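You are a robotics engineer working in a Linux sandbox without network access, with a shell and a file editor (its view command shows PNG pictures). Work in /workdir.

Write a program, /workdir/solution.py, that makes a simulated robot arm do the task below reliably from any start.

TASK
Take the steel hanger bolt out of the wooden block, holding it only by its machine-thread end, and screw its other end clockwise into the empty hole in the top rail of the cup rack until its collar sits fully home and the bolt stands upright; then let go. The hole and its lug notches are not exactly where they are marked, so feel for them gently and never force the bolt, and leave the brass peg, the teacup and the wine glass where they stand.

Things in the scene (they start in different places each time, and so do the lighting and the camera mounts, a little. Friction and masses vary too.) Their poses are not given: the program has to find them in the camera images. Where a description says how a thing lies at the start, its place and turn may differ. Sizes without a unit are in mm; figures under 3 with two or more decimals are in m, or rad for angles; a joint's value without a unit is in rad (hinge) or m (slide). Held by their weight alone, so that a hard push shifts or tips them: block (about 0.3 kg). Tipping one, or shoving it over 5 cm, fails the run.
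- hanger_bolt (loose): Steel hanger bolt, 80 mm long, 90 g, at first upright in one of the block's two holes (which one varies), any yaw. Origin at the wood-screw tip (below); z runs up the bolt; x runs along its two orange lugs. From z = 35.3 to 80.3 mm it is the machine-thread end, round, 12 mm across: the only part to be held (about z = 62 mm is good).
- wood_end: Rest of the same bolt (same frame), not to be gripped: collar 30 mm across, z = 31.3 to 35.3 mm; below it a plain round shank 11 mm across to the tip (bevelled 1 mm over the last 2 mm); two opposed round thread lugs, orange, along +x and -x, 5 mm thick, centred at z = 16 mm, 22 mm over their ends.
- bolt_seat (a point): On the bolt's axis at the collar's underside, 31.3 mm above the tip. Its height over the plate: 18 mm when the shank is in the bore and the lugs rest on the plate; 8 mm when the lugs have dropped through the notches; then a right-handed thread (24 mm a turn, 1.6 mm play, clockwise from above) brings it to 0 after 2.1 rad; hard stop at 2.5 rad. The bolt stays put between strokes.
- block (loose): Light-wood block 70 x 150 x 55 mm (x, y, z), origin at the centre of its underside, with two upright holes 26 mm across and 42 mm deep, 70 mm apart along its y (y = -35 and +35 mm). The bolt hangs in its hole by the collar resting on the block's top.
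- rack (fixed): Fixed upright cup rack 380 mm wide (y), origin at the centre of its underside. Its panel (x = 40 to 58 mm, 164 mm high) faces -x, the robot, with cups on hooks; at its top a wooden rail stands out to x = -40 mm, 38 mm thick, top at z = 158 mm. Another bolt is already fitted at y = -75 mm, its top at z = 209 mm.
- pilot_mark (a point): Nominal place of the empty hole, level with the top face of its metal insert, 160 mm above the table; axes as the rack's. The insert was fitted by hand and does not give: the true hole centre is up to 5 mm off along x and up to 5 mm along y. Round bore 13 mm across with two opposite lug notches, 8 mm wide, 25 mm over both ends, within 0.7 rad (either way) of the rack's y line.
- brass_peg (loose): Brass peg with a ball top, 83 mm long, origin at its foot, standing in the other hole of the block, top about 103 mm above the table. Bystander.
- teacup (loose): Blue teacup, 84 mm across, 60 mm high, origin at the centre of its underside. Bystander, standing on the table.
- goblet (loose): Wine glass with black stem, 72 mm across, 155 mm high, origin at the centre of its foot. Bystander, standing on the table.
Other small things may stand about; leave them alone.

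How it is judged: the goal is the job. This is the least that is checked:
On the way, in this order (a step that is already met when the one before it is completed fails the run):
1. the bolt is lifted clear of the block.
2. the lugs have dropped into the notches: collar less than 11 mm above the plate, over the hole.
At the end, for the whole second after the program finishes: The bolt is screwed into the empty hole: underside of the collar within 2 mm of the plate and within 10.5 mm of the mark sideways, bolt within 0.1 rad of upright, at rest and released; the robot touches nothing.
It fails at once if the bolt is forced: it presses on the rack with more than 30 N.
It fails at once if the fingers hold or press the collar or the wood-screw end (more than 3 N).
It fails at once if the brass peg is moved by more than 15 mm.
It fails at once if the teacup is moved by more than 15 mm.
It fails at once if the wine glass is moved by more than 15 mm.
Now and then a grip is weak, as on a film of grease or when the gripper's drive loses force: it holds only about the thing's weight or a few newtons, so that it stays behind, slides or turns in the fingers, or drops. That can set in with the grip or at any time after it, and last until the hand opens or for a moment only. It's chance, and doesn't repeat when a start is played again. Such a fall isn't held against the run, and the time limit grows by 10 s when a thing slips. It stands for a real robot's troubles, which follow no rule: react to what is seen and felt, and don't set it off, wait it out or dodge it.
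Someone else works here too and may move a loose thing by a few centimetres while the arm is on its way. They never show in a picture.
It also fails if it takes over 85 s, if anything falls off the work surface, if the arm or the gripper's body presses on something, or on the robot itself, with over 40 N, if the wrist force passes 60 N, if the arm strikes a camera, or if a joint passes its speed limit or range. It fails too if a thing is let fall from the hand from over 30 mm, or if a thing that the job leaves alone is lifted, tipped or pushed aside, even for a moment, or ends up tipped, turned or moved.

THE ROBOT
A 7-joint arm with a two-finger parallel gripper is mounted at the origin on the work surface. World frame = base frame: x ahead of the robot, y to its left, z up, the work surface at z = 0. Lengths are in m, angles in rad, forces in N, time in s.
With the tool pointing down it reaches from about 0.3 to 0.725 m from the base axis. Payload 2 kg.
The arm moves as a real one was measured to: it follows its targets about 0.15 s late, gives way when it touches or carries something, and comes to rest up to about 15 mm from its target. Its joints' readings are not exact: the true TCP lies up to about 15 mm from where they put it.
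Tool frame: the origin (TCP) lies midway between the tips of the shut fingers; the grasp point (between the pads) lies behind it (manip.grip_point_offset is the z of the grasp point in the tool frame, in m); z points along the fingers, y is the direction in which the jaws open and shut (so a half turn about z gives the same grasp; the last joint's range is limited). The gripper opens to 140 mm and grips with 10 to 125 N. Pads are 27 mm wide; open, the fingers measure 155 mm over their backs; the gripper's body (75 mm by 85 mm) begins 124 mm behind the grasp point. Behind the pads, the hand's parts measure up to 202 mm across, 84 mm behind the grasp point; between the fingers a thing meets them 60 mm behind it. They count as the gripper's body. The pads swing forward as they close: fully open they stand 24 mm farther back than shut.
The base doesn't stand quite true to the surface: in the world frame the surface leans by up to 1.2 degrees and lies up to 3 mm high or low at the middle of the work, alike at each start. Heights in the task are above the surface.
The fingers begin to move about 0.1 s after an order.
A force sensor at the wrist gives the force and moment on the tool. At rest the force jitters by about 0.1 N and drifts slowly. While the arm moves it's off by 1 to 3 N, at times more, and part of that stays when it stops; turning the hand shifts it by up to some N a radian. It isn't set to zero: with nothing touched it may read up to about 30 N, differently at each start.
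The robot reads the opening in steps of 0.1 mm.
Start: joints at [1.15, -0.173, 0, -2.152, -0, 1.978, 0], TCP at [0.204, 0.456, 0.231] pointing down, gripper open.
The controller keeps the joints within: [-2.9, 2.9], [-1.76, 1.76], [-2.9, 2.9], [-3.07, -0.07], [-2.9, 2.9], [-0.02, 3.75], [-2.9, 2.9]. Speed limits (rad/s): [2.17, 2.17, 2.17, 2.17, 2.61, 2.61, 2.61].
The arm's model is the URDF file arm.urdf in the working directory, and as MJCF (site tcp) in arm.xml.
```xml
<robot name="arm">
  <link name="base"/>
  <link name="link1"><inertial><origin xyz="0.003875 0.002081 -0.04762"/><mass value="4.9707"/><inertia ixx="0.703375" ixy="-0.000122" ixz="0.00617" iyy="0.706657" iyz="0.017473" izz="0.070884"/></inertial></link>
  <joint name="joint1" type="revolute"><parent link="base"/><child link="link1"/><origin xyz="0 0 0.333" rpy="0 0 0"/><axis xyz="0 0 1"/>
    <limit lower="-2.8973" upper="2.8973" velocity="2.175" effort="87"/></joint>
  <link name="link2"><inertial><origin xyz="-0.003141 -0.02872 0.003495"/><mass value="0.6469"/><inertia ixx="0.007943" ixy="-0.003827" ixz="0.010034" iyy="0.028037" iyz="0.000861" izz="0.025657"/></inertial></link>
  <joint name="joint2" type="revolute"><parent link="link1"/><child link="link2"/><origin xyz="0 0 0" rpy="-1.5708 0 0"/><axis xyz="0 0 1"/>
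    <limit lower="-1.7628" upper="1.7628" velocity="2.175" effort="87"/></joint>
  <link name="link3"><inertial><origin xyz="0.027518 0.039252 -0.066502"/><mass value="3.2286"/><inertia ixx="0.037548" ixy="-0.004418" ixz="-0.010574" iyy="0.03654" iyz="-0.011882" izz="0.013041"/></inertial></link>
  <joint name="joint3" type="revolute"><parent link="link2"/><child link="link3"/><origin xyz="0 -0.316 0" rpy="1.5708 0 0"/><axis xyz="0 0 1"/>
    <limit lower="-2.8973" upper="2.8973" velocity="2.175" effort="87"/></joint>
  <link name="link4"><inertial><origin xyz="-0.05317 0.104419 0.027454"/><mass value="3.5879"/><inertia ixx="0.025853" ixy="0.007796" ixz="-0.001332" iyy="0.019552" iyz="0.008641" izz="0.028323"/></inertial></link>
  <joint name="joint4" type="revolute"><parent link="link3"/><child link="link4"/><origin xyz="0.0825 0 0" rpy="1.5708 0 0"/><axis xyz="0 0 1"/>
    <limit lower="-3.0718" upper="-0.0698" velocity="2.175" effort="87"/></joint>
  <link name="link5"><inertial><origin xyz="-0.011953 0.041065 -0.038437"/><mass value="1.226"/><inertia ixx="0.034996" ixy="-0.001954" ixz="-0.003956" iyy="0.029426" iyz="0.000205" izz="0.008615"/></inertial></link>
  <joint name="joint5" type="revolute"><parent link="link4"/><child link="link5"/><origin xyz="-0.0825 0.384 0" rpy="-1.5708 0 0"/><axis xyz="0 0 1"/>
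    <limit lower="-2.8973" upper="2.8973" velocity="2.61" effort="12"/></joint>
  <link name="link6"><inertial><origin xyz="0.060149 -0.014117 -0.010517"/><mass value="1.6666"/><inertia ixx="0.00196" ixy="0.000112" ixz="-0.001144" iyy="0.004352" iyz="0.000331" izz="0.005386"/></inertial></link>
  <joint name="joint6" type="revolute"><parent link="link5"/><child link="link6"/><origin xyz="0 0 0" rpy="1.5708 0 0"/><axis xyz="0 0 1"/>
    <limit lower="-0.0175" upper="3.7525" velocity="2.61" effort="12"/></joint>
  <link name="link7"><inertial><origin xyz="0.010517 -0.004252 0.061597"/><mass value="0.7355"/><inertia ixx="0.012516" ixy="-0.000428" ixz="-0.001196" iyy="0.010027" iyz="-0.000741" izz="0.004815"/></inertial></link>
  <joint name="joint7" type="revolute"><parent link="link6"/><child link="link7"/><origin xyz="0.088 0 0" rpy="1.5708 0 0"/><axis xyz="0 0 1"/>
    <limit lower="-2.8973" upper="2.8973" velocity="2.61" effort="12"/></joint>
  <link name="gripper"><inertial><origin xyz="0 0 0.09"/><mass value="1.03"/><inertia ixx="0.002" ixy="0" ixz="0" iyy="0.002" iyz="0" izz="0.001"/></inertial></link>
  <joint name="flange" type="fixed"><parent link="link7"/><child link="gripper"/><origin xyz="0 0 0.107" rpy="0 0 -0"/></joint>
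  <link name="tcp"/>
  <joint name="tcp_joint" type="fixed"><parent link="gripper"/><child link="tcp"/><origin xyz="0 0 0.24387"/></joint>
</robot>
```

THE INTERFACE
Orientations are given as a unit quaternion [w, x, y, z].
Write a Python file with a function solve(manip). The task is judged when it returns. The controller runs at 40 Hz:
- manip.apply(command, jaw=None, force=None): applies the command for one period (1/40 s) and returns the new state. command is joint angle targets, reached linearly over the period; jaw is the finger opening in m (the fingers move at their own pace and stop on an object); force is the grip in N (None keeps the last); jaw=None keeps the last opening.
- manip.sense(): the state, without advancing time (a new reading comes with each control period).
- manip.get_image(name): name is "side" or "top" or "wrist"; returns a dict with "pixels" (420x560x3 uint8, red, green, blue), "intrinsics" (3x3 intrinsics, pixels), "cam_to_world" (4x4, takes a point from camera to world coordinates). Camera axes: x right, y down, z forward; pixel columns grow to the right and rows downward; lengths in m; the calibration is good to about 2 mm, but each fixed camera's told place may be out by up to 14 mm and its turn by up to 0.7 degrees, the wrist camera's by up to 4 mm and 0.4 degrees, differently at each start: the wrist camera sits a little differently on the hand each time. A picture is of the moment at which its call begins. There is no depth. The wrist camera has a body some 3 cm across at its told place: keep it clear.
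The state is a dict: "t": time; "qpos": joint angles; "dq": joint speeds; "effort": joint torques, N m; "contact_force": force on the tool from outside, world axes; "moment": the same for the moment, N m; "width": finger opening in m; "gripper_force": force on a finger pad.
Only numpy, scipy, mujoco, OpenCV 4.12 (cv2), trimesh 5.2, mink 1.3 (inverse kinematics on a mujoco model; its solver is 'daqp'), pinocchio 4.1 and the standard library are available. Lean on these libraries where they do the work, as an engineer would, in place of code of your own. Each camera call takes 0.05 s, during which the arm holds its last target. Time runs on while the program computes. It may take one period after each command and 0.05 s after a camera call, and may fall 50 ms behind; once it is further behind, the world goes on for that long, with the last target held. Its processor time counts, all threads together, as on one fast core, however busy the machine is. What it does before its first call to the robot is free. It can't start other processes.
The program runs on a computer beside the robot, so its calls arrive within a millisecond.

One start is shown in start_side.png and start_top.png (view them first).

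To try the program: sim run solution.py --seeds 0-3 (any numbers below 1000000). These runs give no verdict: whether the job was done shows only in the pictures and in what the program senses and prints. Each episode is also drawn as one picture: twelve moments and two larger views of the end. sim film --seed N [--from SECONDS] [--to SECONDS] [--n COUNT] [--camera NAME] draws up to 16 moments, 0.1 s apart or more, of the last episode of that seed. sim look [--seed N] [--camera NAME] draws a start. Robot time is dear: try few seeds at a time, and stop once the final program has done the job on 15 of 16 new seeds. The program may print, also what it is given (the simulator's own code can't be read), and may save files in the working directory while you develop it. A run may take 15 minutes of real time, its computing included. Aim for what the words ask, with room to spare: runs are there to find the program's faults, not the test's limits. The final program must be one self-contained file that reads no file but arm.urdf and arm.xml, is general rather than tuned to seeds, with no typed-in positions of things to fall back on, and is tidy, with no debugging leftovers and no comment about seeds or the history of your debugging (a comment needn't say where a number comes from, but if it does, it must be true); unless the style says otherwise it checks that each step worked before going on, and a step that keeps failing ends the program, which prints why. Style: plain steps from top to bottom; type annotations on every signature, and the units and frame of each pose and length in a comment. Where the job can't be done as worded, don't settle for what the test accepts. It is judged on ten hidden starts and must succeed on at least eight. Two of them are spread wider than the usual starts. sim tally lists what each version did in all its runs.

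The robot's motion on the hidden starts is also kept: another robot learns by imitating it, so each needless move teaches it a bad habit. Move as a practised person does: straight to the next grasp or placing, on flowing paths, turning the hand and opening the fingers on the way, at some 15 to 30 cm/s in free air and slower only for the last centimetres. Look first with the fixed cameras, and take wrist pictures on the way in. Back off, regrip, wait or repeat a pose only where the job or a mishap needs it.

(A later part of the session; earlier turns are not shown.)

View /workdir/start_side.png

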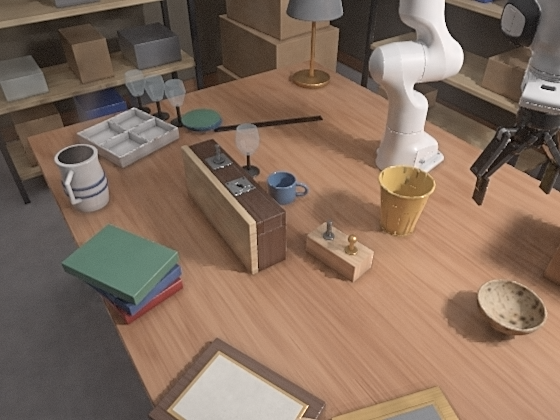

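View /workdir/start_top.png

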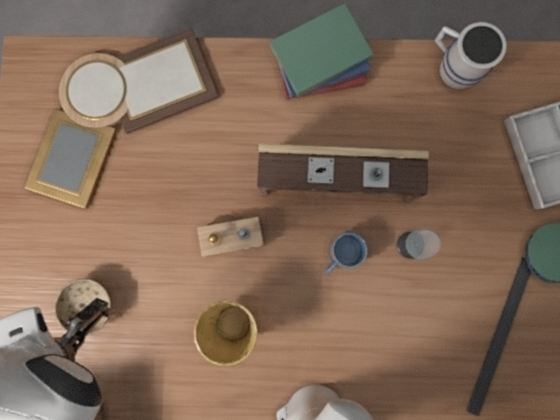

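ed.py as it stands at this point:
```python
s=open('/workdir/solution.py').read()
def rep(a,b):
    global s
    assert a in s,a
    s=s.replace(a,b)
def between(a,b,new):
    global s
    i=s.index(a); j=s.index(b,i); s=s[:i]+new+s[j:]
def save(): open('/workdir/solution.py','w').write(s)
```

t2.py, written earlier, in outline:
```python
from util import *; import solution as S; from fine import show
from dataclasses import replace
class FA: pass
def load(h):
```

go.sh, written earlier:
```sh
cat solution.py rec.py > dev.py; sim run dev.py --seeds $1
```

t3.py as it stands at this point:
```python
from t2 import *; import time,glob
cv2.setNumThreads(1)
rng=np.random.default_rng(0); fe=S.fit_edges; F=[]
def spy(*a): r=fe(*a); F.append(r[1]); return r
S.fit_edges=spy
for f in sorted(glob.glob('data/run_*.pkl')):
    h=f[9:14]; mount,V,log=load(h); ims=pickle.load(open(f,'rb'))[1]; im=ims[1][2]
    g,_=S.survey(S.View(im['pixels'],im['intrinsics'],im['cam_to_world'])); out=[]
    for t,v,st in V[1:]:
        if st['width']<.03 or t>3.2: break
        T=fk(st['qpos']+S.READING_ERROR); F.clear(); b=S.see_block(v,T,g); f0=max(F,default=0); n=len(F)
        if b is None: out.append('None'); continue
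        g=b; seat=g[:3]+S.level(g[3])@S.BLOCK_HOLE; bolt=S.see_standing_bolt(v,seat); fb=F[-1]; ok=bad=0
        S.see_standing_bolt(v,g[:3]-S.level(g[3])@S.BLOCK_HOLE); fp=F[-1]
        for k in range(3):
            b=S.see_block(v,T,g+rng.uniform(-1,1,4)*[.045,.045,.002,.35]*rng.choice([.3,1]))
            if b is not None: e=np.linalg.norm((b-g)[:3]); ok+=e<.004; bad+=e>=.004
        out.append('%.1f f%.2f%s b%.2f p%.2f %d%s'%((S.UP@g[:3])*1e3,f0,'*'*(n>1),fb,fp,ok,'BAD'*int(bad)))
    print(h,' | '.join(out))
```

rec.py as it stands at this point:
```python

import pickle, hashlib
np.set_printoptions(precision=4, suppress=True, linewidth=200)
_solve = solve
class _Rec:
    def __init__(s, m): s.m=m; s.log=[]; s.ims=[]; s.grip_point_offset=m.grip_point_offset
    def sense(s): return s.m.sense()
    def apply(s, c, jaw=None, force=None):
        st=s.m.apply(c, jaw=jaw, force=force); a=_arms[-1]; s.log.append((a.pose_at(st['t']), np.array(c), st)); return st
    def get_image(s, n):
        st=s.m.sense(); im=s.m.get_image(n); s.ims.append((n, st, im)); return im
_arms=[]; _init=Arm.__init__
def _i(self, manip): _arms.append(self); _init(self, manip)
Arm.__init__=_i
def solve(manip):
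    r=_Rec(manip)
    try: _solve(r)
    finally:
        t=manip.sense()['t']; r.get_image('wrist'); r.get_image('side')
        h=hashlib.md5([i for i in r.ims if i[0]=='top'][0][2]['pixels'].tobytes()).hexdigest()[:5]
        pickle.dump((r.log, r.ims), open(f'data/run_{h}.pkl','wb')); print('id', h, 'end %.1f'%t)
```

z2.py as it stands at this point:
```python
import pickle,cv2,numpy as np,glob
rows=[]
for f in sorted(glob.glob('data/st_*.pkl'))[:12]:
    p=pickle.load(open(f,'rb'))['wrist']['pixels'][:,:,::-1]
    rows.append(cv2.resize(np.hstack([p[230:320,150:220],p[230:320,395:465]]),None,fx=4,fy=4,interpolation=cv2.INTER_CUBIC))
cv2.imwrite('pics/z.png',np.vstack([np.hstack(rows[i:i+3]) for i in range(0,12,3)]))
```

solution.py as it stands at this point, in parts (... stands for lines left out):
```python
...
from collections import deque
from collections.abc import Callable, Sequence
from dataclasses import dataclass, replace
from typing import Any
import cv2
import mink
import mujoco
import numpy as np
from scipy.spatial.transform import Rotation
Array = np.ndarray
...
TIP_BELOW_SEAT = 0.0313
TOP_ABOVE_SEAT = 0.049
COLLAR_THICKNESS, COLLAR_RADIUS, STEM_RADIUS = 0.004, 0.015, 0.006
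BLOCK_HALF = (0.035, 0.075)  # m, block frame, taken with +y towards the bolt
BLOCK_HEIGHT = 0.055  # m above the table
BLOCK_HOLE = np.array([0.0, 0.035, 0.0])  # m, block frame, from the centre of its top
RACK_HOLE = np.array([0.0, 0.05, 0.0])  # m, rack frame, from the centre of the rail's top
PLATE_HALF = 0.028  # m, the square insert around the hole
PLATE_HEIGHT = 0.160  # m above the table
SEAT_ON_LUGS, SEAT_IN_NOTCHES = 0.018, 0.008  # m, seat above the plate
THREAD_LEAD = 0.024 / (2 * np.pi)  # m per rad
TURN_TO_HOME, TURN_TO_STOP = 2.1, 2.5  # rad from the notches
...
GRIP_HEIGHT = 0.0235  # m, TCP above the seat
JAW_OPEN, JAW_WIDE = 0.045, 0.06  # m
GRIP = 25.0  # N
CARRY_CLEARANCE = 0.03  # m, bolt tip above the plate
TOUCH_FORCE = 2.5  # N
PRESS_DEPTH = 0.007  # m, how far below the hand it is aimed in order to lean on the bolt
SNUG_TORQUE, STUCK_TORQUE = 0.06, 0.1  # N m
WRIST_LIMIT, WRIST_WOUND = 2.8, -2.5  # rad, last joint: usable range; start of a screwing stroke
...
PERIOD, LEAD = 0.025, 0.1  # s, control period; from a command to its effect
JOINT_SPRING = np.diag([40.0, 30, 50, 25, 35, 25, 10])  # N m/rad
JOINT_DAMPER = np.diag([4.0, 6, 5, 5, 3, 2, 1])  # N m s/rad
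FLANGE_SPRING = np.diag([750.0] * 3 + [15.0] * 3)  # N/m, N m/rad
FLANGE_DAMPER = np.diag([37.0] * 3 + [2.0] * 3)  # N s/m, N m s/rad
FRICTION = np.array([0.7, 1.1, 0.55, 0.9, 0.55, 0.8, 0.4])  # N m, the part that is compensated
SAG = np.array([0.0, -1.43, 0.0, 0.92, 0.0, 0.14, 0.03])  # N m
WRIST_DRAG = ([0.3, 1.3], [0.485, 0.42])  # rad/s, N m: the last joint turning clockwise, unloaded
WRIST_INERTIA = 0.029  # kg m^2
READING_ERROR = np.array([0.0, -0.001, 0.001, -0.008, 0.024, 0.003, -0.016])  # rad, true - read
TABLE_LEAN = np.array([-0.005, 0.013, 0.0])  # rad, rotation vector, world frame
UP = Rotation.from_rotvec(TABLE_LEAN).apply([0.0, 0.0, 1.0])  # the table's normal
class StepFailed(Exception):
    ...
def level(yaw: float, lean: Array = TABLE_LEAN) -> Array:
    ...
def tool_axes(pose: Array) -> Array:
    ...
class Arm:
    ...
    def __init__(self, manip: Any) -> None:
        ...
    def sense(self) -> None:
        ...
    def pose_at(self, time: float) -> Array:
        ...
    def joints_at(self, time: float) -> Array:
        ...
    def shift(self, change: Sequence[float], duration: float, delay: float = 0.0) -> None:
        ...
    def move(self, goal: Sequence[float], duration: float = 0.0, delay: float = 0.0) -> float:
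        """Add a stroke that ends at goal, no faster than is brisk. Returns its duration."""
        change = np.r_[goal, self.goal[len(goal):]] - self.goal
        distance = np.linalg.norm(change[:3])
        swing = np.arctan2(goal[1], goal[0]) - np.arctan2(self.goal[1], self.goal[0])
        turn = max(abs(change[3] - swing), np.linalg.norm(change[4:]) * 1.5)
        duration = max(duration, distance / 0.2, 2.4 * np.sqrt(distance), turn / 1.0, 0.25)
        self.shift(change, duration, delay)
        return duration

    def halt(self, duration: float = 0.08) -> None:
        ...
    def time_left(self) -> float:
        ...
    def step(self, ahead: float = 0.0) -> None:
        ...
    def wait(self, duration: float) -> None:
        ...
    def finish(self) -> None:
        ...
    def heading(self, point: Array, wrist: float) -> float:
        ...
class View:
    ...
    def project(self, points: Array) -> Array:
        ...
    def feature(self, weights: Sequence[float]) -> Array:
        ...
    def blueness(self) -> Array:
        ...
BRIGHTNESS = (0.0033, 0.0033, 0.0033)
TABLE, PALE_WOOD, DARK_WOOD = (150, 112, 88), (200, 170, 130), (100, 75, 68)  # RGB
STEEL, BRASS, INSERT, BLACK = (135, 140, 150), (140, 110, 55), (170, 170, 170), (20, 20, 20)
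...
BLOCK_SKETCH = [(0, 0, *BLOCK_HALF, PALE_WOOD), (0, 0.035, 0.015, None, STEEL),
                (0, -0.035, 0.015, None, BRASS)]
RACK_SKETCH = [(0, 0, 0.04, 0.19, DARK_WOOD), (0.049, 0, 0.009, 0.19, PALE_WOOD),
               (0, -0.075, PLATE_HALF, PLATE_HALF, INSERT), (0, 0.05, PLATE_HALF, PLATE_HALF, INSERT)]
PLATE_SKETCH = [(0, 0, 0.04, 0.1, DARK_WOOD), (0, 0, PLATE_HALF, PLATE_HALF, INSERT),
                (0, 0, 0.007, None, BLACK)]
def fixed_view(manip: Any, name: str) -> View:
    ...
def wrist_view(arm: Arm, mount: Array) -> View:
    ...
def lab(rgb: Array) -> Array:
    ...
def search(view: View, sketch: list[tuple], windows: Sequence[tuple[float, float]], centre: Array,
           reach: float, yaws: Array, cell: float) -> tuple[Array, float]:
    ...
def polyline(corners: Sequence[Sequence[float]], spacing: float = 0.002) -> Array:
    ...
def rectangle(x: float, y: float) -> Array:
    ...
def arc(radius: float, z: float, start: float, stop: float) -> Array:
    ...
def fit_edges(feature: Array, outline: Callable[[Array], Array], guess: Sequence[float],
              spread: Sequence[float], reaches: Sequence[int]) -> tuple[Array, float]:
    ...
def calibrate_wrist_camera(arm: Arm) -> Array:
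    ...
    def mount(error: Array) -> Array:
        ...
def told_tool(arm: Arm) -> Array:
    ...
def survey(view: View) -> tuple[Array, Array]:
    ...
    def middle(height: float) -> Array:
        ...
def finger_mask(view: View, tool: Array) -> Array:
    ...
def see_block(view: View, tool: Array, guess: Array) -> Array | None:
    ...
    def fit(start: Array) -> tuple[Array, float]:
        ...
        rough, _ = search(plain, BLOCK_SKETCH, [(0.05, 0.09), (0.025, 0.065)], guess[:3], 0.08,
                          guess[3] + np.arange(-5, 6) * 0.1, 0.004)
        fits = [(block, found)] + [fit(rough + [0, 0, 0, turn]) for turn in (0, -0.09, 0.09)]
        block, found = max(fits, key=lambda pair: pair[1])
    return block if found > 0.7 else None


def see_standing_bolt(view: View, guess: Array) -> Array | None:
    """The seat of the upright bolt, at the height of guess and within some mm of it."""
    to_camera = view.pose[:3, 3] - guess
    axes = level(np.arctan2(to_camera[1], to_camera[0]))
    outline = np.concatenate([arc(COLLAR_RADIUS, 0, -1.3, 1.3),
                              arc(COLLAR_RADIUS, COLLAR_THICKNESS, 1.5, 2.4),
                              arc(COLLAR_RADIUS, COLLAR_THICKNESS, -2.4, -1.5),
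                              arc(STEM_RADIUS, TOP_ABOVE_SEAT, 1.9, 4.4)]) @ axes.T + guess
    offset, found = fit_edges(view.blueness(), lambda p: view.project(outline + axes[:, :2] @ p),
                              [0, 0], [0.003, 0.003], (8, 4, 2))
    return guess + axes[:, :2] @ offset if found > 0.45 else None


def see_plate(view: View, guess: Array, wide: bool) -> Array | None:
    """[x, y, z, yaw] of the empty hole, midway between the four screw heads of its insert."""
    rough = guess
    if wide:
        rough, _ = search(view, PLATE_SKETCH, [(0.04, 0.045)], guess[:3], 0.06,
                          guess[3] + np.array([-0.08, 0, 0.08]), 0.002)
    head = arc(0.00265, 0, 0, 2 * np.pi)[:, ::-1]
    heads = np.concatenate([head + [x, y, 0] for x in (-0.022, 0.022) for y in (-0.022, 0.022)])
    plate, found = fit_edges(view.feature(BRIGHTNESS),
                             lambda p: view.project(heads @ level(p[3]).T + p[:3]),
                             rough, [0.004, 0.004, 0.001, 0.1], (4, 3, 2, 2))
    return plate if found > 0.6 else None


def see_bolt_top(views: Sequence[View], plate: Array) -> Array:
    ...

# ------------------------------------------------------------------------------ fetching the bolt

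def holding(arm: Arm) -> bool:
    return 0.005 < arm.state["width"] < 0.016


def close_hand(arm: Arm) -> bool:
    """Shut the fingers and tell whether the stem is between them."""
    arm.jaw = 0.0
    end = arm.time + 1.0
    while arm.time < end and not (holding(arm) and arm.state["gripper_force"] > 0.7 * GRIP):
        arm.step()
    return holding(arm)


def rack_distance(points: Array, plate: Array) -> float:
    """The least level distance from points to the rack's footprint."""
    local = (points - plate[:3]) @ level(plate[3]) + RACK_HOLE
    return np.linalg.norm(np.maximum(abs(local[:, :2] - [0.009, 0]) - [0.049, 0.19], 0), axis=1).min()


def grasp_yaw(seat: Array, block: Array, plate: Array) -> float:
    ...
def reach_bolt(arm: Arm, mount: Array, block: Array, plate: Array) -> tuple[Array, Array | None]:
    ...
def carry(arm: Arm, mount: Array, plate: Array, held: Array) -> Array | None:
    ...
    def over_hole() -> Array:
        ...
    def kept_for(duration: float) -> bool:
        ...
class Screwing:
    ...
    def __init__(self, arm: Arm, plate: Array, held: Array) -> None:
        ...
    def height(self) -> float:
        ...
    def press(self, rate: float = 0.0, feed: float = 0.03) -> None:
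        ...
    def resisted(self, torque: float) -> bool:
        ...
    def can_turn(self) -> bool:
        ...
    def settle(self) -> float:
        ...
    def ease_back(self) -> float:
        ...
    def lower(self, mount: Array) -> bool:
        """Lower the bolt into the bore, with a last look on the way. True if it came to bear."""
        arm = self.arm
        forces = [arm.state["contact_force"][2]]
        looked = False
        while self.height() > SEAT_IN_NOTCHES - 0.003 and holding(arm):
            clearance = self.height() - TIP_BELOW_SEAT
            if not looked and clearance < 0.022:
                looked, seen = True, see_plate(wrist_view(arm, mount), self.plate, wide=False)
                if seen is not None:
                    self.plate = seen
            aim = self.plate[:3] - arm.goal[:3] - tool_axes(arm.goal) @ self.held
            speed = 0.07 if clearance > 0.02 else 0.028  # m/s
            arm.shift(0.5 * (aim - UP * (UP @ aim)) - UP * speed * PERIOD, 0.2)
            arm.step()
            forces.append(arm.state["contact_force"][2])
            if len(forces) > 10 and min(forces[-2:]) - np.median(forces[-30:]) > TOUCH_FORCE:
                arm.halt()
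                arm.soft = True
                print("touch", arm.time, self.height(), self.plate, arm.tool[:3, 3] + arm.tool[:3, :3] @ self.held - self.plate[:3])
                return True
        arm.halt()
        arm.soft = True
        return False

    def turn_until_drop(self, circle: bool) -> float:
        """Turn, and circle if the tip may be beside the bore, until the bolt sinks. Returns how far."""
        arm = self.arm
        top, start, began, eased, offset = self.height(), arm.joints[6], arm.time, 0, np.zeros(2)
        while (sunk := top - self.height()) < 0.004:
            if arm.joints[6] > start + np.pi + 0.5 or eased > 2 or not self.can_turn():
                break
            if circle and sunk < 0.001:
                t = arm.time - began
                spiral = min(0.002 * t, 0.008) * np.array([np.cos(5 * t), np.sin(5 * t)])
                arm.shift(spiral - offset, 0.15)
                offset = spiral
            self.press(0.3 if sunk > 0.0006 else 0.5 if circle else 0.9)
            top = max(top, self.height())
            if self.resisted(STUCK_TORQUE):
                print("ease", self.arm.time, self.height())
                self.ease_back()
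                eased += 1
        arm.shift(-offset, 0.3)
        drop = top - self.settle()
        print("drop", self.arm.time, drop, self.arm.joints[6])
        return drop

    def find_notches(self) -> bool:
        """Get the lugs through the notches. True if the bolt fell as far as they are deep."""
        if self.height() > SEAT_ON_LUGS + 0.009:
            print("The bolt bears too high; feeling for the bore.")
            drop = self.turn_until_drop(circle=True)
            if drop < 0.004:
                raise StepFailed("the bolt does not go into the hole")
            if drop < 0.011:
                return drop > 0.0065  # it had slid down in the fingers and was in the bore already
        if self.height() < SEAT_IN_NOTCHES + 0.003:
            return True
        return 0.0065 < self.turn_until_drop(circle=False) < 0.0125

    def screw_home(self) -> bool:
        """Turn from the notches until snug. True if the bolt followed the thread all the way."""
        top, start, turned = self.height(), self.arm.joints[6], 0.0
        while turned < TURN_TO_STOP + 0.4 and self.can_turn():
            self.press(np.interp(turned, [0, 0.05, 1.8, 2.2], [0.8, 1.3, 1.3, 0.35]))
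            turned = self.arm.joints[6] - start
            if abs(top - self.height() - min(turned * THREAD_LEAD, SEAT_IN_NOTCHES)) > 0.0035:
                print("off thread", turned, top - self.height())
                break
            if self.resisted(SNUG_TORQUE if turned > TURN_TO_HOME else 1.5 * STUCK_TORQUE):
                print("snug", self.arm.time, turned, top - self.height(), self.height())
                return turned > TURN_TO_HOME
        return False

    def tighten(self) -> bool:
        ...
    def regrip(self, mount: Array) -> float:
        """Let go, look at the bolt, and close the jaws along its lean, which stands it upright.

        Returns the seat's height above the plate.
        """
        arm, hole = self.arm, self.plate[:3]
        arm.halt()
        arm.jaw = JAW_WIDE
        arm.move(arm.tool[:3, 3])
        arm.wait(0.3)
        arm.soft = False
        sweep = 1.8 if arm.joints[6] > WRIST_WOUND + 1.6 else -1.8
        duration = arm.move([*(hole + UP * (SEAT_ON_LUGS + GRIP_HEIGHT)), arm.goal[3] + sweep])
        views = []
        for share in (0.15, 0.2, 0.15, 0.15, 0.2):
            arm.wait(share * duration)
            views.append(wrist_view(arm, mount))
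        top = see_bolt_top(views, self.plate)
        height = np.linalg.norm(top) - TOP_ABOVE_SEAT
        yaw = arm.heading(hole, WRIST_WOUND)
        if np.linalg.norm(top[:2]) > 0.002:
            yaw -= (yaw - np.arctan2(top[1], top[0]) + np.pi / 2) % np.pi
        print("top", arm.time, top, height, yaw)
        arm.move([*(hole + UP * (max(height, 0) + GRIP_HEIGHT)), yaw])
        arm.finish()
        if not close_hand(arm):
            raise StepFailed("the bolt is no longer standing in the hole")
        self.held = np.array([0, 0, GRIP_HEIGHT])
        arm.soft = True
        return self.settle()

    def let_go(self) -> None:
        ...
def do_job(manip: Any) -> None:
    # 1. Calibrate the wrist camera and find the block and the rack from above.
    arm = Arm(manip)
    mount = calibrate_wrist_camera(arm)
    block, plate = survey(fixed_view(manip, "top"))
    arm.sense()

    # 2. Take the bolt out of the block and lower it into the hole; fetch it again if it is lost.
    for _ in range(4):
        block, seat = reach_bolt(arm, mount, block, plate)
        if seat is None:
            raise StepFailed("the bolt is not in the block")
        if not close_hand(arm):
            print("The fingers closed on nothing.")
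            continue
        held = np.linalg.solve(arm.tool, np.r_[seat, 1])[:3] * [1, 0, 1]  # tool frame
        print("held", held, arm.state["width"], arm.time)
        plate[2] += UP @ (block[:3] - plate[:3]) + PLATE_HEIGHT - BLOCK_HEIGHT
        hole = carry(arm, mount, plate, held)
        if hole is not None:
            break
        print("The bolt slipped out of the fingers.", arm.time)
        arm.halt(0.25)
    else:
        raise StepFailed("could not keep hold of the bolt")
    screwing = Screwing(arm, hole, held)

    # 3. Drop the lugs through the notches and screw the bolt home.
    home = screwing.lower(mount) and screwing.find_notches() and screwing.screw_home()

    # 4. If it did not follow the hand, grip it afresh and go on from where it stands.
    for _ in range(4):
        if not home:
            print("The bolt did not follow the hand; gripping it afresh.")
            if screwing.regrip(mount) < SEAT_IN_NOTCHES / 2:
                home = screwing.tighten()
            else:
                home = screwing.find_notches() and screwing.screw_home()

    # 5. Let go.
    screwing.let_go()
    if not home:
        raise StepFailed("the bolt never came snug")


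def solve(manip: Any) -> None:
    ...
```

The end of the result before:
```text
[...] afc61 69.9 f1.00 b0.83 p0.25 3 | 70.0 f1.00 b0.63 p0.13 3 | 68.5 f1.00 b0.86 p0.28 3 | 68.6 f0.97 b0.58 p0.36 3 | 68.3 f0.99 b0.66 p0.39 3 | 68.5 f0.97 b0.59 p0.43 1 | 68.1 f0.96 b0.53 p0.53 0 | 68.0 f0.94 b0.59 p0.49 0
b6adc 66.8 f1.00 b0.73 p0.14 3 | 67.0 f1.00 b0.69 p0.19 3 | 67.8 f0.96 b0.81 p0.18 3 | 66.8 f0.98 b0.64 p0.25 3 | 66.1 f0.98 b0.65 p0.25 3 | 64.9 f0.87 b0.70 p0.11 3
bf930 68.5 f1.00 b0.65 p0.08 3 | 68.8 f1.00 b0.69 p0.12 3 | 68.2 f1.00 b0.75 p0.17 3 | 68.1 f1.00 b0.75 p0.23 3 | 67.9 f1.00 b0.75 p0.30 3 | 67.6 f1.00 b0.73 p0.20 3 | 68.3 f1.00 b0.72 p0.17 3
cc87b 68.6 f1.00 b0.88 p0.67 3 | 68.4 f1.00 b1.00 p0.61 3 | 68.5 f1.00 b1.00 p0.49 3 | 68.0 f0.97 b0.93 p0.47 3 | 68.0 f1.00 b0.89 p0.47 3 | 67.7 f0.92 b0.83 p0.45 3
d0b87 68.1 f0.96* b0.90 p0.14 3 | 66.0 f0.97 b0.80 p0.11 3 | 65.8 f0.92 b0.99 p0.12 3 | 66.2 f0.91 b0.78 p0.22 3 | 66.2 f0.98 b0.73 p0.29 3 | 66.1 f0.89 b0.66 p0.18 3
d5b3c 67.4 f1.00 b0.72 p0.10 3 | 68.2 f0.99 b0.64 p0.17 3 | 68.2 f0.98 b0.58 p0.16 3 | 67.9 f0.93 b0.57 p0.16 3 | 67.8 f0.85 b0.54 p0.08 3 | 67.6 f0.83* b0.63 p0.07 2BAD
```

```bash
cd /workdir; python - <<'E'
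from ed import *
between("def see_standing_bolt","def see_plate",'''def see_standing_bolt(view: View, guess: Array) -> Array | None:
    """The seat of the upright bolt, at the height of guess and within some mm of it."""
    to_camera = view.pose[:3, 3] - guess
    axes = level(np.arctan2(to_camera[1], to_camera[0]))
    outline = np.concatenate([arc(COLLAR_RADIUS, 0, -1.3, 1.3),
                              arc(COLLAR_RADIUS, COLLAR_THICKNESS, 1.5, 2.4),
                              arc(COLLAR_RADIUS, COLLAR_THICKNESS, -2.4, -1.5),
                              arc(STEM_RADIUS, TOP_ABOVE_SEAT, 1.9, 4.4)])
    outward = outline * [1, 1, 0] / np.linalg.norm(outline[..., :2], axis=-1, keepdims=True)
    blueness = view.blueness()
    (x, y, _), found = fit_edges(
        blueness, lambda p: view.project((outline + p[2] * outward + [*p[:2], 0]) @ axes.T + guess),
        [0, 0, 0], [0.003, 0.003, 0.0005], (8, 4, 2))
    probes = np.array([(x, y, TOP_ABOVE_SEAT), (x, y + 0.024, 0), (x, y - 0.024, 0)]) @ axes.T + guess
    top, *wood = (cv2.getRectSubPix(blueness, (3, 3), tuple(at)).mean() for at in view.project(probes))
    print("      bolt %.2f %.2f" % (found, top - min(wood)))
    return guess + axes @ [x, y, 0] if found > 0.5 and top - min(wood) > 0.15 else None


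''')
save()
E
cat > t8.py <<'E'
from t2 import *; import glob,io,contextlib
def q(v,s):
    b=io.StringIO()
    with contextlib.redirect_stdout(b): r=S.see_standing_bolt(v,s)
    return r,b.getvalue().strip()[5:]
for f in sorted(glob.glob('data/run_*.pkl')):
    h=f[9:14]; mount,V,log=load(h); ims=pickle.load(open(f,'rb'))[1]; im=ims[1][2]; tv=S.View(im['pixels'],im['intrinsics'],im['cam_to_world'])
    g,_=S.survey(tv); out=[]
    sc=[S.search(tv,S.BLOCK_SKETCH,[(0.05, 0.09), (0.025, 0.065)],g[:3],.02,[g[3]+a],.007)[1] for a in (0,np.pi)]
    for t,v,st in V[1:7]:
        if st['width']<.03 or t>3.2: break
        b=S.see_block(v,fk(st['qpos']+S.READING_ERROR),g)
        if b is None: continue
        g=b; seat=g[:3]+S.level(g[3])@S.BLOCK_HOLE; r,s=q(v,seat); r2,s2=q(v,g[:3]-S.level(g[3])@S.BLOCK_HOLE)
        out.append(s+(' NONE' if r is None else ' %.1f'%(np.linalg.norm(r-seat)*1e3))+(' PEG' if r2 is not None else ''))
    print(h,'%.2f/%.2f'%tuple(sc),' | '.join(out))
E
python t8.py
cat > inj.py <<'E'

import os
MODE=open('mode.txt').read().strip()
_solve0=solve
class _Inj:
    def __init__(s,m): s.m=m; s.grip_point_offset=m.grip_point_offset; s.done=False; s.on=False; s.t0=None
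    def sense(s): return s.m.sense()
    def get_image(s,n): return s.m.get_image(n)
    def apply(s,c,jaw=None,force=None):
        st=s.m.sense(); a=_arms[-1]; z=a.tool[2,3]
        if s.t0 is None and st['gripper_force']>10: s.t0=st['t']; s.z0=z
        if s.t0 and not s.done:
            if MODE=='stay':
                if z<s.z0+.03: jaw=.0135
                else: s.done=True
            if MODE=='late':
                if z>s.z0+.025:
                    s.on=s.on or st['t']; jaw=.0135
                    if st['t']>s.on+.3: s.done=True
            if MODE.startswith('drop') and st['t']>s.t0+float(MODE[4:]):
                jaw=.015
                if st['t']>s.t0+float(MODE[4:])+.3: s.done=True
            if MODE in('weak','weakthread'):
                if not s.on and a.soft and (MODE=='weak' or z<0.195): s.on=True; print('INJECT',st['t'])
                if s.on:
                    if jaw>.02: s.done=True
                    else: jaw=.0118
        return s.m.apply(c,jaw=jaw,force=force)
def solve(manip):
    global survey, see_plate
    if MODE=='miss':
        sp=see_plate
        def see_plate(v,g,wide):
            r=sp(v,g-[.003,-.002,0,0],wide); return None if r is None else r+[.003,-.002,0,0]
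    if MODE in('moved','stay'):
        sv=survey
        def survey(v): b,r=sv(v); return b+[-.03,.035,0,.3],r
    _solve0(_Inj(manip))
E
cat > gi.sh <<'E'
echo $1 > mode.txt; cat solution.py inj.py rec.py > dev.py; sim run dev.py --seeds $2 > out.txt; echo "== $1"; grep -vE "^    [0-9]+\.[0-9]{2} \[.*\] \[.*\]|drawn|  bolt 0|  bolt 1|top score|printed" out.txt
E
sh gi.sh stay 14; sh gi.sh weak 15; sh gi.sh miss 16; sh gi.sh weakthread 17
```

```text
22d7f 0.75/0.25 0.96 0.31 1.1 | 0.96 0.34 0.6 | 1.00 0.33 0.4 | 0.99 0.33 0.7 | 1.00 0.33 0.4
49527 0.64/0.32 1.00 0.34 2.2 | 0.99 0.32 0.8 | 0.84 0.31 0.6 | 0.98 0.30 0.2 | 1.00 0.30 0.4 | 0.99 0.31 0.4
4fdb9 0.63/0.32 0.94 0.26 0.3 | 0.99 0.27 0.2 | 0.94 0.28 0.3 | 0.87 0.28 0.1 | 0.96 0.28 0.3 | 0.84 0.29 0.3
6174f 0.67/0.20 1.00 0.30 1.0 | 1.00 0.30 0.6 | 1.00 0.30 0.5 | 1.00 0.28 0.4 | 1.00 0.29 0.4 | 1.00 0.29 0.4
85ecf 0.68/0.29 0.93 0.32 0.2 | 1.00 0.31 0.7 | 1.00 0.31 0.6 | 1.00 0.30 0.8 | 1.00 0.30 0.8 | 1.00 0.34 0.8
8a969 0.75/0.33 1.00 0.30 0.5 | 0.82 0.31 0.5 | 0.94 0.32 0.1 | 0.83 0.32 0.2 | 0.78 0.33 0.1 | 0.82 0.33 0.2
ada29 0.65/0.26 0.98 0.30 1.6 | 0.96 0.30 0.3 | 0.99 0.31 0.2 | 1.00 0.31 0.3 | 0.96 0.31 0.4
afc61 0.69/0.30 0.95 0.29 0.3 | 0.96 0.28 0.6 | 1.00 0.29 0.7 | 1.00 0.27 0.7 | 1.00 0.27 0.8 | 1.00 0.27 0.7
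b6adc 0.65/0.24 0.98 0.36 0.6 | 0.99 0.34 0.5 | 1.00 0.37 0.4 | 0.99 0.37 0.9 | 0.99 0.36 1.2 | 0.99 0.34 1.8
bf930 0.66/0.28 1.00 0.29 0.7 | 0.99 0.29 0.3 | 1.00 0.32 0.1 | 1.00 0.31 0.4 | 0.99 0.32 0.4 | 0.99 0.32 0.5
cc87b 0.64/0.22 1.00 0.30 0.8 | 1.00 0.30 0.6 | 1.00 0.30 0.4 | 1.00 0.30 0.6 | 1.00 0.29 0.5 | 1.00 0.30 0.5
d0b87 0.62/0.23 0.98 0.35 0.4 | 0.81 0.31 0.2 | 1.00 0.31 0.7 | 1.00 0.32 0.8 | 0.96 0.33 0.9 | 0.98 0.32 0.9
d5b3c 0.63/0.34 0.90 0.27 0.9 | 0.94 0.29 0.5 | 0.84 0.14 NONE | 0.95 0.30 0.1 | 0.81 0.28 0.8 | 0.99 0.27 0.7
== stay
seed 14: ran (15.14 s, 0.12 s of it while the program computed)
  peaks (forces smoothed over 0.04 s; joint_speed as a share of its limit): {'wrist_N': 6.27, 'joint_speed': 0.74}
    1.22 [0.5062 0.3697 0.053  0.8236] None [0.3514 0.4236 0.227 ] 0.0
    held [-0.0006  0.      0.0239] 0.010480000000000001 2.5167
    The bolt slipped out of the fingers. 3.1167
    held [0.0003 0.     0.0241] 0.010480000000000001 4.4417
    touch 8.0167 0.01813773434803819 [ 0.6157 -0.0135  0.1642  0.1662] [0.0001 0.0002 0.0181]
    drop 9.7917 0.009959402193948818 -1.3615356946659947
    snug 12.8417 2.6186702525117322 0.007475293165120526 0.0007462411710471296
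    The bolt is screwed home.
    id d42fb end 13.7
1 run
== weak
seed 15: ran (25.21 s, 0.21 s of it while the program computed)
  peaks (forces smoothed over 0.04 s; joint_speed as a share of its limit): {'wrist_N': 6.34, 'joint_speed': 0.79}
    held [0.0001 0.     0.0241] 0.010480000000000001 2.6333
    touch 6.0083 0.017899994753135036 [ 0.6271 -0.0847  0.1629 -0.2428] [0.0001 0.     0.0179]
    INJECT 6.0083
    drop 7.3083 0.004502874060993735 -2.1456971154858056
    The bolt did not follow the hand; gripping it afresh.
    top 9.3083 [0.0025 0.     0.065 ] 0.016048059156288444 1.5707963267948966
    drop 14.0417 0.010063956573089937 0.40676646684195866
    The bolt did not follow the hand; gripping it afresh.
    top 18.1667 [0.0005 0.0015 0.0475] -0.0014736914961828787 2.365808700840091
    tight 0.17279938473659273
    The bolt is screwed home.
    id 0362e end 23.8
1 run
== miss
seed 16: ran (22.63 s, 0.18 s of it while the program computed)
  peaks (forces smoothed over 0.04 s; joint_speed as a share of its limit): {'wrist_N': 9.42, 'joint_speed': 0.79}
    held [-0.      0.      0.0238] 0.010480000000000001 2.4417
    touch 6.1917 0.03148085946854557 [ 0.6177 -0.1763  0.1652 -0.0902] [-0.0001  0.0007  0.0315]
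    The bolt bears too high; feeling for the bore.
    drop 11.2667 0.013705549910566495 -0.22103405376030805
    drop 14.1667 0.009773980821413618 2.0536897973403323
    The bolt did not follow the hand; gripping it afresh.
    top 16.9417 [-0.0025  0.003   0.0465] -0.002336309618719612 0.6947382761967034
    tight 0.18984355900252425
    The bolt is screwed home.
    id c4a7f end 21.2
1 run
== weakthread
seed 17: ran (20.48 s, 0.23 s of it while the program computed)
  peaks (forces smoothed over 0.04 s; joint_speed as a share of its limit): {'wrist_N': 6.38, 'joint_speed': 0.79}
    1.36 [0.526  0.2981 0.0575 2.6614] None [0.3824 0.3474 0.227 ] 0.004384973659113537
    1.56 [0.526  0.2981 0.0575 2.6614] None [0.4396 0.3111 0.2171] 0.0
    held [0.0004 0.     0.0236] 0.010480000000000001 2.8583
    touch 6.5583 0.017921770867814046 [ 0.6083 -0.0769  0.1648 -0.0804] [-0.      0.0004  0.0179]
    drop 8.6083 0.00992259113502904 -1.1252763270749206
    INJECT 9.4083
    The bolt did not follow the hand; gripping it afresh.
    top 14.4583 [0.     0.0015 0.048 ] -0.0009765682192536332 2.3743105963794706
    tight 0.14675108859460595
    The bolt is screwed home.
    id 72dbe end 19.1
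1 run
```

```bash
cd /workdir; cat > x4.py <<'E'

def do_job(manip):
    arm = Arm(manip); mount = calibrate_wrist_camera(arm); block, plate = survey(fixed_view(manip, "top")); arm.sense()
    block, seat = reach_bolt(arm, mount, block, plate); close_hand(arm)
    held = np.linalg.solve(arm.tool, np.r_[seat, 1])[:3] * [1, 0, 1]
    plate[2] += UP @ (block[:3] - plate[:3]) + PLATE_HEIGHT - BLOCK_HEIGHT
    print(carry(arm, mount, plate, held), arm.time, arm.tool[:3,3]); arm.halt(.25); arm.jaw=.14; arm.move([*arm.goal[:2],.28])
    for k in range(4): arm.wait(.6); wrist_view(arm, mount)
    fixed_view(manip,'top')
E
for p in "late 20" "drop0.6 21" "drop1.0 22" "drop1.3 23" "drop1.6 24" "drop1.9 25"; do set -- $p; echo $1 > mode.txt; cat solution.py x4.py inj.py rec.py > dev.py; sim run dev.py --seeds $2 | grep -E "^seed.*:|^    None|id "; done | tee o2.txt
cat > t9.py <<'E'
from t2 import *; import re
W=[]
for h in re.findall(r'id (\w+)',open('o2.txt').read()):
    log,ims=pickle.load(open(f'data/run_{h}.pkl','rb')); W.append(np.vstack([ims[-6][2]['pixels'][:340,:,::-1]//2+ims[-4][2]['pixels'][:340,:,::-1]//2,ims[-3][2]['pixels'][60:380,:,::-1]]))
cv2.imwrite('pics/z.png',np.vstack([np.hstack(W[:3]),np.hstack(W[3:])]))
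E
python t9.py
```

View /workdir/pics/z.png

```text
seed 20: ran (7.56 s, 0.16 s of it while the program computed)
    None 3.5583 [0.4285 0.1758 0.2321]
    id 8ac38 end 6.2
seed 20 drawn, picture: /workdir/pics/film_51_20.png
seed 21: ran (6.87 s, 0.15 s of it while the program computed)
    None 2.875 [0.3397 0.3653 0.2438]
    id 47d75 end 5.5
seed 21 drawn, picture: /workdir/pics/film_52_21.png
seed 22: ran (8.12 s, 0.1 s of it while the program computed)
    None 4.125 [0.4584 0.0083 0.25  ]
    id 5896d end 6.7
seed 22 drawn, picture: /workdir/pics/film_53_22.png
seed 23: ran (8.4 s, 0.25 s of it while the program computed)
    None 4.4 [0.5798 0.1232 0.2501]
    id 97222 end 7.0
seed 23 drawn, picture: /workdir/pics/film_54_23.png
seed 24: ran (7.98 s, 0.13 s of it while the program computed)
    id 30707 end 6.6
seed 24 drawn, picture: /workdir/pics/film_55_24.png
seed 25: ran (8.76 s, 0.13 s of it while the program computed)
    None 4.7583 [ 0.4828 -0.1184  0.2533]
    id 22a6c end 7.4
seed 25 drawn, picture: /workdir/pics/film_56_25.png
```

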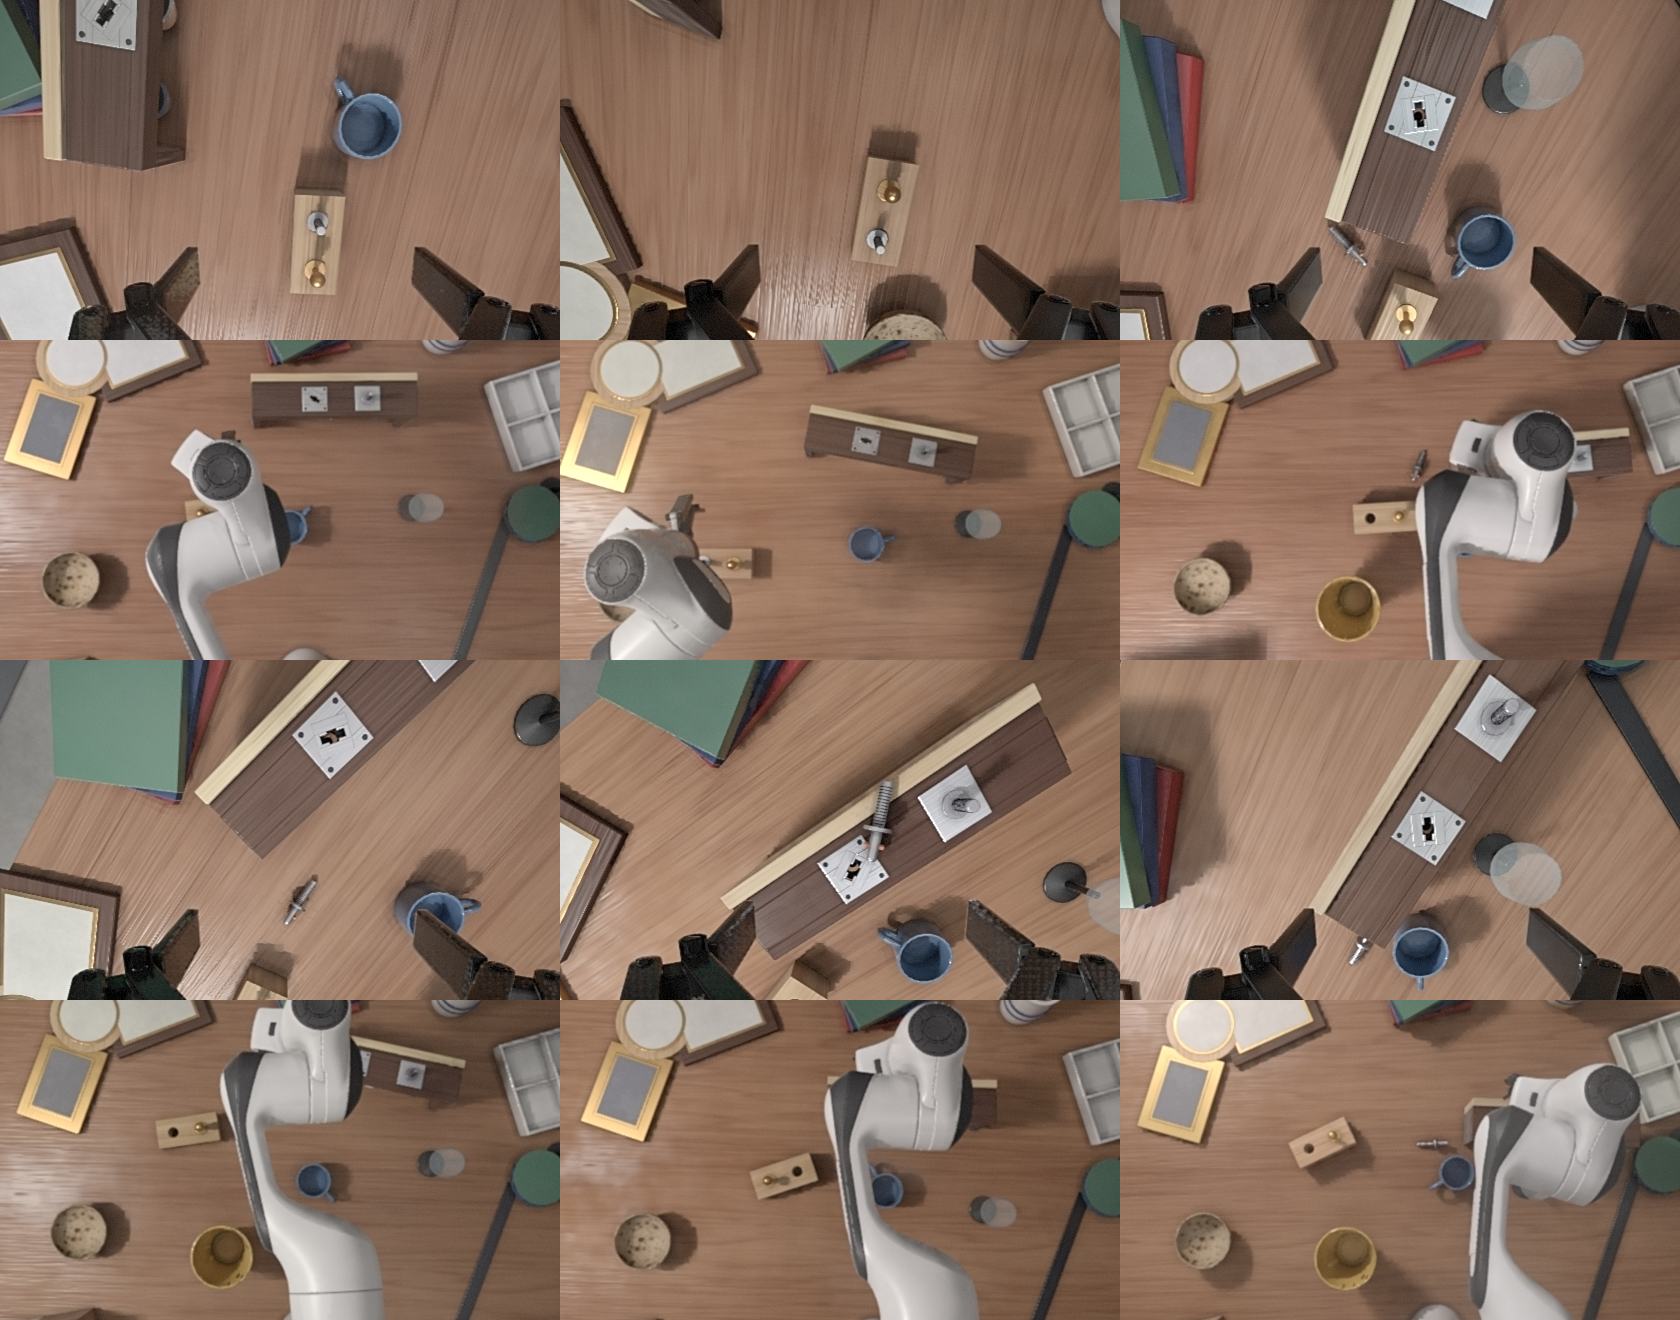

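```bash
cd /workdir; python - <<'E'
import re,ed
ed.s=''.join(l for l in ed.s.splitlines(True) if not re.match(r'\s*(print\((f"\{arm.time|"(touch|ease|drop|off thread|snug|tight|top|held|   top score|      bolt ))|far = np.linalg)',l))
from ed import *
rep("duration = max(duration, distance / 0.2, 2.4 * np.sqrt(distance), turn / 1.0, 0.25)","duration = max(duration, distance / 0.18, 2.4 * distance**0.5, turn, 1.3 * turn**0.5, 0.25)")
rep("SEAT_IN_NOTCHES - 0.003 and holding","SEAT_IN_NOTCHES - 0.002 and holding")
between("def close_hand","def rack_distance",'''def close_hand(arm: Arm) -> bool:
    """Shut the fingers. True if they have the stem, and firmly."""
    arm.jaw = 0.0
    for _ in range(round(0.7 / PERIOD)):
        arm.step()
        if holding(arm) and arm.state["gripper_force"] > 0.7 * GRIP:
            return True
    return False


''')
rep("        if not close_hand(arm):\n            raise StepFailed(\"the bolt is no","        close_hand(arm)\n        if not holding(arm):\n            raise StepFailed(\"the bolt is no")
between("    # 2. Take the bolt","    # 3. Drop",'''    # 2. Take the bolt out of the block and carry it over the hole; try again if it stays behind.
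    for _ in range(4):
        block, seat = reach_bolt(arm, mount, block, plate)
        if seat is None:
            raise StepFailed("the bolt is not standing in the block")
        if close_hand(arm):
            held = np.linalg.solve(arm.tool, np.r_[seat, 1])[:3] * [1, 0, 1]  # seat, tool frame
            plate[2] += UP @ (block[:3] - plate[:3]) + PLATE_HEIGHT - BLOCK_HEIGHT
            hole = carry(arm, mount, plate, held)
            if hole is not None:
                break
        print("The fingers did not keep hold of the bolt.")
        arm.halt(0.25)
        arm.jaw = JAW_OPEN
        arm.wait(0.3)
    else:
        raise StepFailed("could not keep hold of the bolt")
    screwing = Screwing(arm, hole, held)

''')
save()
E
cat >> rec.py <<'E'
def _spy(name):
    f=getattr(Screwing,name)
    def g(self,*a,**k):
        q=self.arm.joints[6]; r=f(self,*a,**k); print('%s -> %s t=%.1f h=%.1f dq=%.2f'%(name,r if r is None else round(float(r),4),self.arm.time,self.height()*1e3,self.arm.joints[6]-q)); return r
    setattr(Screwing,name,g)
for _n in ('lower','turn_until_drop','ease_back','screw_home','tighten','regrip'): _spy(_n)
_s2=solve
def solve(manip):
    try: _s2(manip)
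    finally:
        log=_arms[-1].manip; log=getattr(log,'log',None) or log.m.log
        w=[l[2]['t'] for p,l,n in zip(log,log[1:],log[3:]) if .005<l[2]['width']<.0125 and .005<n[2]['width']<.0125 and .005<p[2]['width']<.0125 and l[2]['gripper_force']<15]
        if w: print('WEAK %.2f-%.2f'%(w[0],w[-1]))
E
grep -n "print" solution.py; sh go.sh 100-107 | grep -vE "drawn|printed"
```

```text
483:    """The least level distance from points to the rack's footprint."""
671:            print("The bolt bears too high; feeling for the bore.")
764:        print("The fingers did not keep hold of the bolt.")
778:            print("The bolt did not follow the hand; gripping it afresh.")
794:        print("The bolt is screwed home.")
796:        print(f"Stopped: {reason}.")
seed 100: ran (14.4 s, 0.28 s of it while the program computed)
  peaks (forces smoothed over 0.04 s; joint_speed as a share of its limit): {'wrist_N': 5.68, 'joint_speed': 0.78}
    lower -> 1.0 t=6.5 h=13.4 dq=-0.02
    turn_until_drop -> 0.0056 t=6.9 h=7.8 dq=0.12
    The bolt did not follow the hand; gripping it afresh.
    regrip -> 0.0019 t=11.4 h=1.9 dq=-0.13
    tighten -> 1.0 t=12.1 h=1.8 dq=0.17
    The bolt is screwed home.
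    id 6f7cf end 13.0
seed 101: ran (13.75 s, 0.23 s of it while the program computed)
  peaks (forces smoothed over 0.04 s; joint_speed as a share of its limit): {'wrist_N': 5.89, 'joint_speed': 0.71}
    lower -> 1.0 t=6.9 h=19.0 dq=-0.01
    turn_until_drop -> 0.0098 t=8.5 h=9.2 dq=1.04
    screw_home -> 1.0 t=11.4 h=1.7 dq=2.58
    The bolt is screwed home.
    id 7684a end 12.3
seed 102: ran (14.76 s, 0.31 s of it while the program computed)
  peaks (forces smoothed over 0.04 s; joint_speed as a share of its limit): {'wrist_N': 6.22, 'joint_speed': 0.51}
    lower -> 1.0 t=7.7 h=18.2 dq=-0.01
    turn_until_drop -> 0.0099 t=9.6 h=8.4 dq=1.29
    screw_home -> 1.0 t=12.5 h=1.0 dq=2.57
    The bolt is screwed home.
    id 13a10 end 13.4
seed 103: ran (13.49 s, 0.22 s of it while the program computed)
  peaks (forces smoothed over 0.04 s; joint_speed as a share of its limit): {'wrist_N': 6.09, 'joint_speed': 0.52}
    lower -> 1.0 t=6.6 h=18.5 dq=-0.01
    turn_until_drop -> 0.0099 t=8.3 h=8.6 dq=1.06
    screw_home -> 1.0 t=11.2 h=1.2 dq=2.58
    The bolt is screwed home.
    id 9e859 end 12.1
seed 104: ran (12.66 s, 0.18 s of it while the program computed)
  peaks (forces smoothed over 0.04 s; joint_speed as a share of its limit): {'wrist_N': 5.99, 'joint_speed': 0.72}
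    lower -> 1.0 t=6.5 h=18.3 dq=-0.04
    turn_until_drop -> 0.0098 t=7.3 h=8.5 dq=0.34
    screw_home -> 1.0 t=10.4 h=1.1 dq=2.64
    The bolt is screwed home.
    id 7f24a end 11.3
seed 105: ran (12.72 s, 0.17 s of it while the program computed)
  peaks (forces smoothed over 0.04 s; joint_speed as a share of its limit): {'wrist_N': 6.93, 'joint_speed': 0.63}
    lower -> 1.0 t=6.1 h=17.1 dq=-0.04
    turn_until_drop -> 0.0098 t=7.5 h=7.4 dq=0.83
    screw_home -> 1.0 t=10.4 h=0.0 dq=2.58
    The bolt is screwed home.
    id 1505b end 11.3
seed 106: ran (14.02 s, 0.23 s of it while the program computed)
  peaks (forces smoothed over 0.04 s; joint_speed as a share of its limit): {'wrist_N': 6.01, 'joint_speed': 0.51}
    lower -> 1.0 t=7.0 h=18.8 dq=-0.01
    turn_until_drop -> 0.01 t=8.8 h=8.9 dq=1.13
    screw_home -> 1.0 t=11.7 h=1.5 dq=2.58
    The bolt is screwed home.
    id 3f689 end 12.6
seed 107: ran (13.28 s, 0.28 s of it while the program computed)
  peaks (forces smoothed over 0.04 s; joint_speed as a share of its limit): {'wrist_N': 6.37, 'joint_speed': 0.71}
    lower -> 1.0 t=7.0 h=18.4 dq=-0.03
    turn_until_drop -> 0.0099 t=8.1 h=8.6 dq=0.56
    screw_home -> 1.0 t=11.0 h=1.1 dq=2.58
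    The bolt is screwed home.
    id 3710c end 11.9
8 run
```

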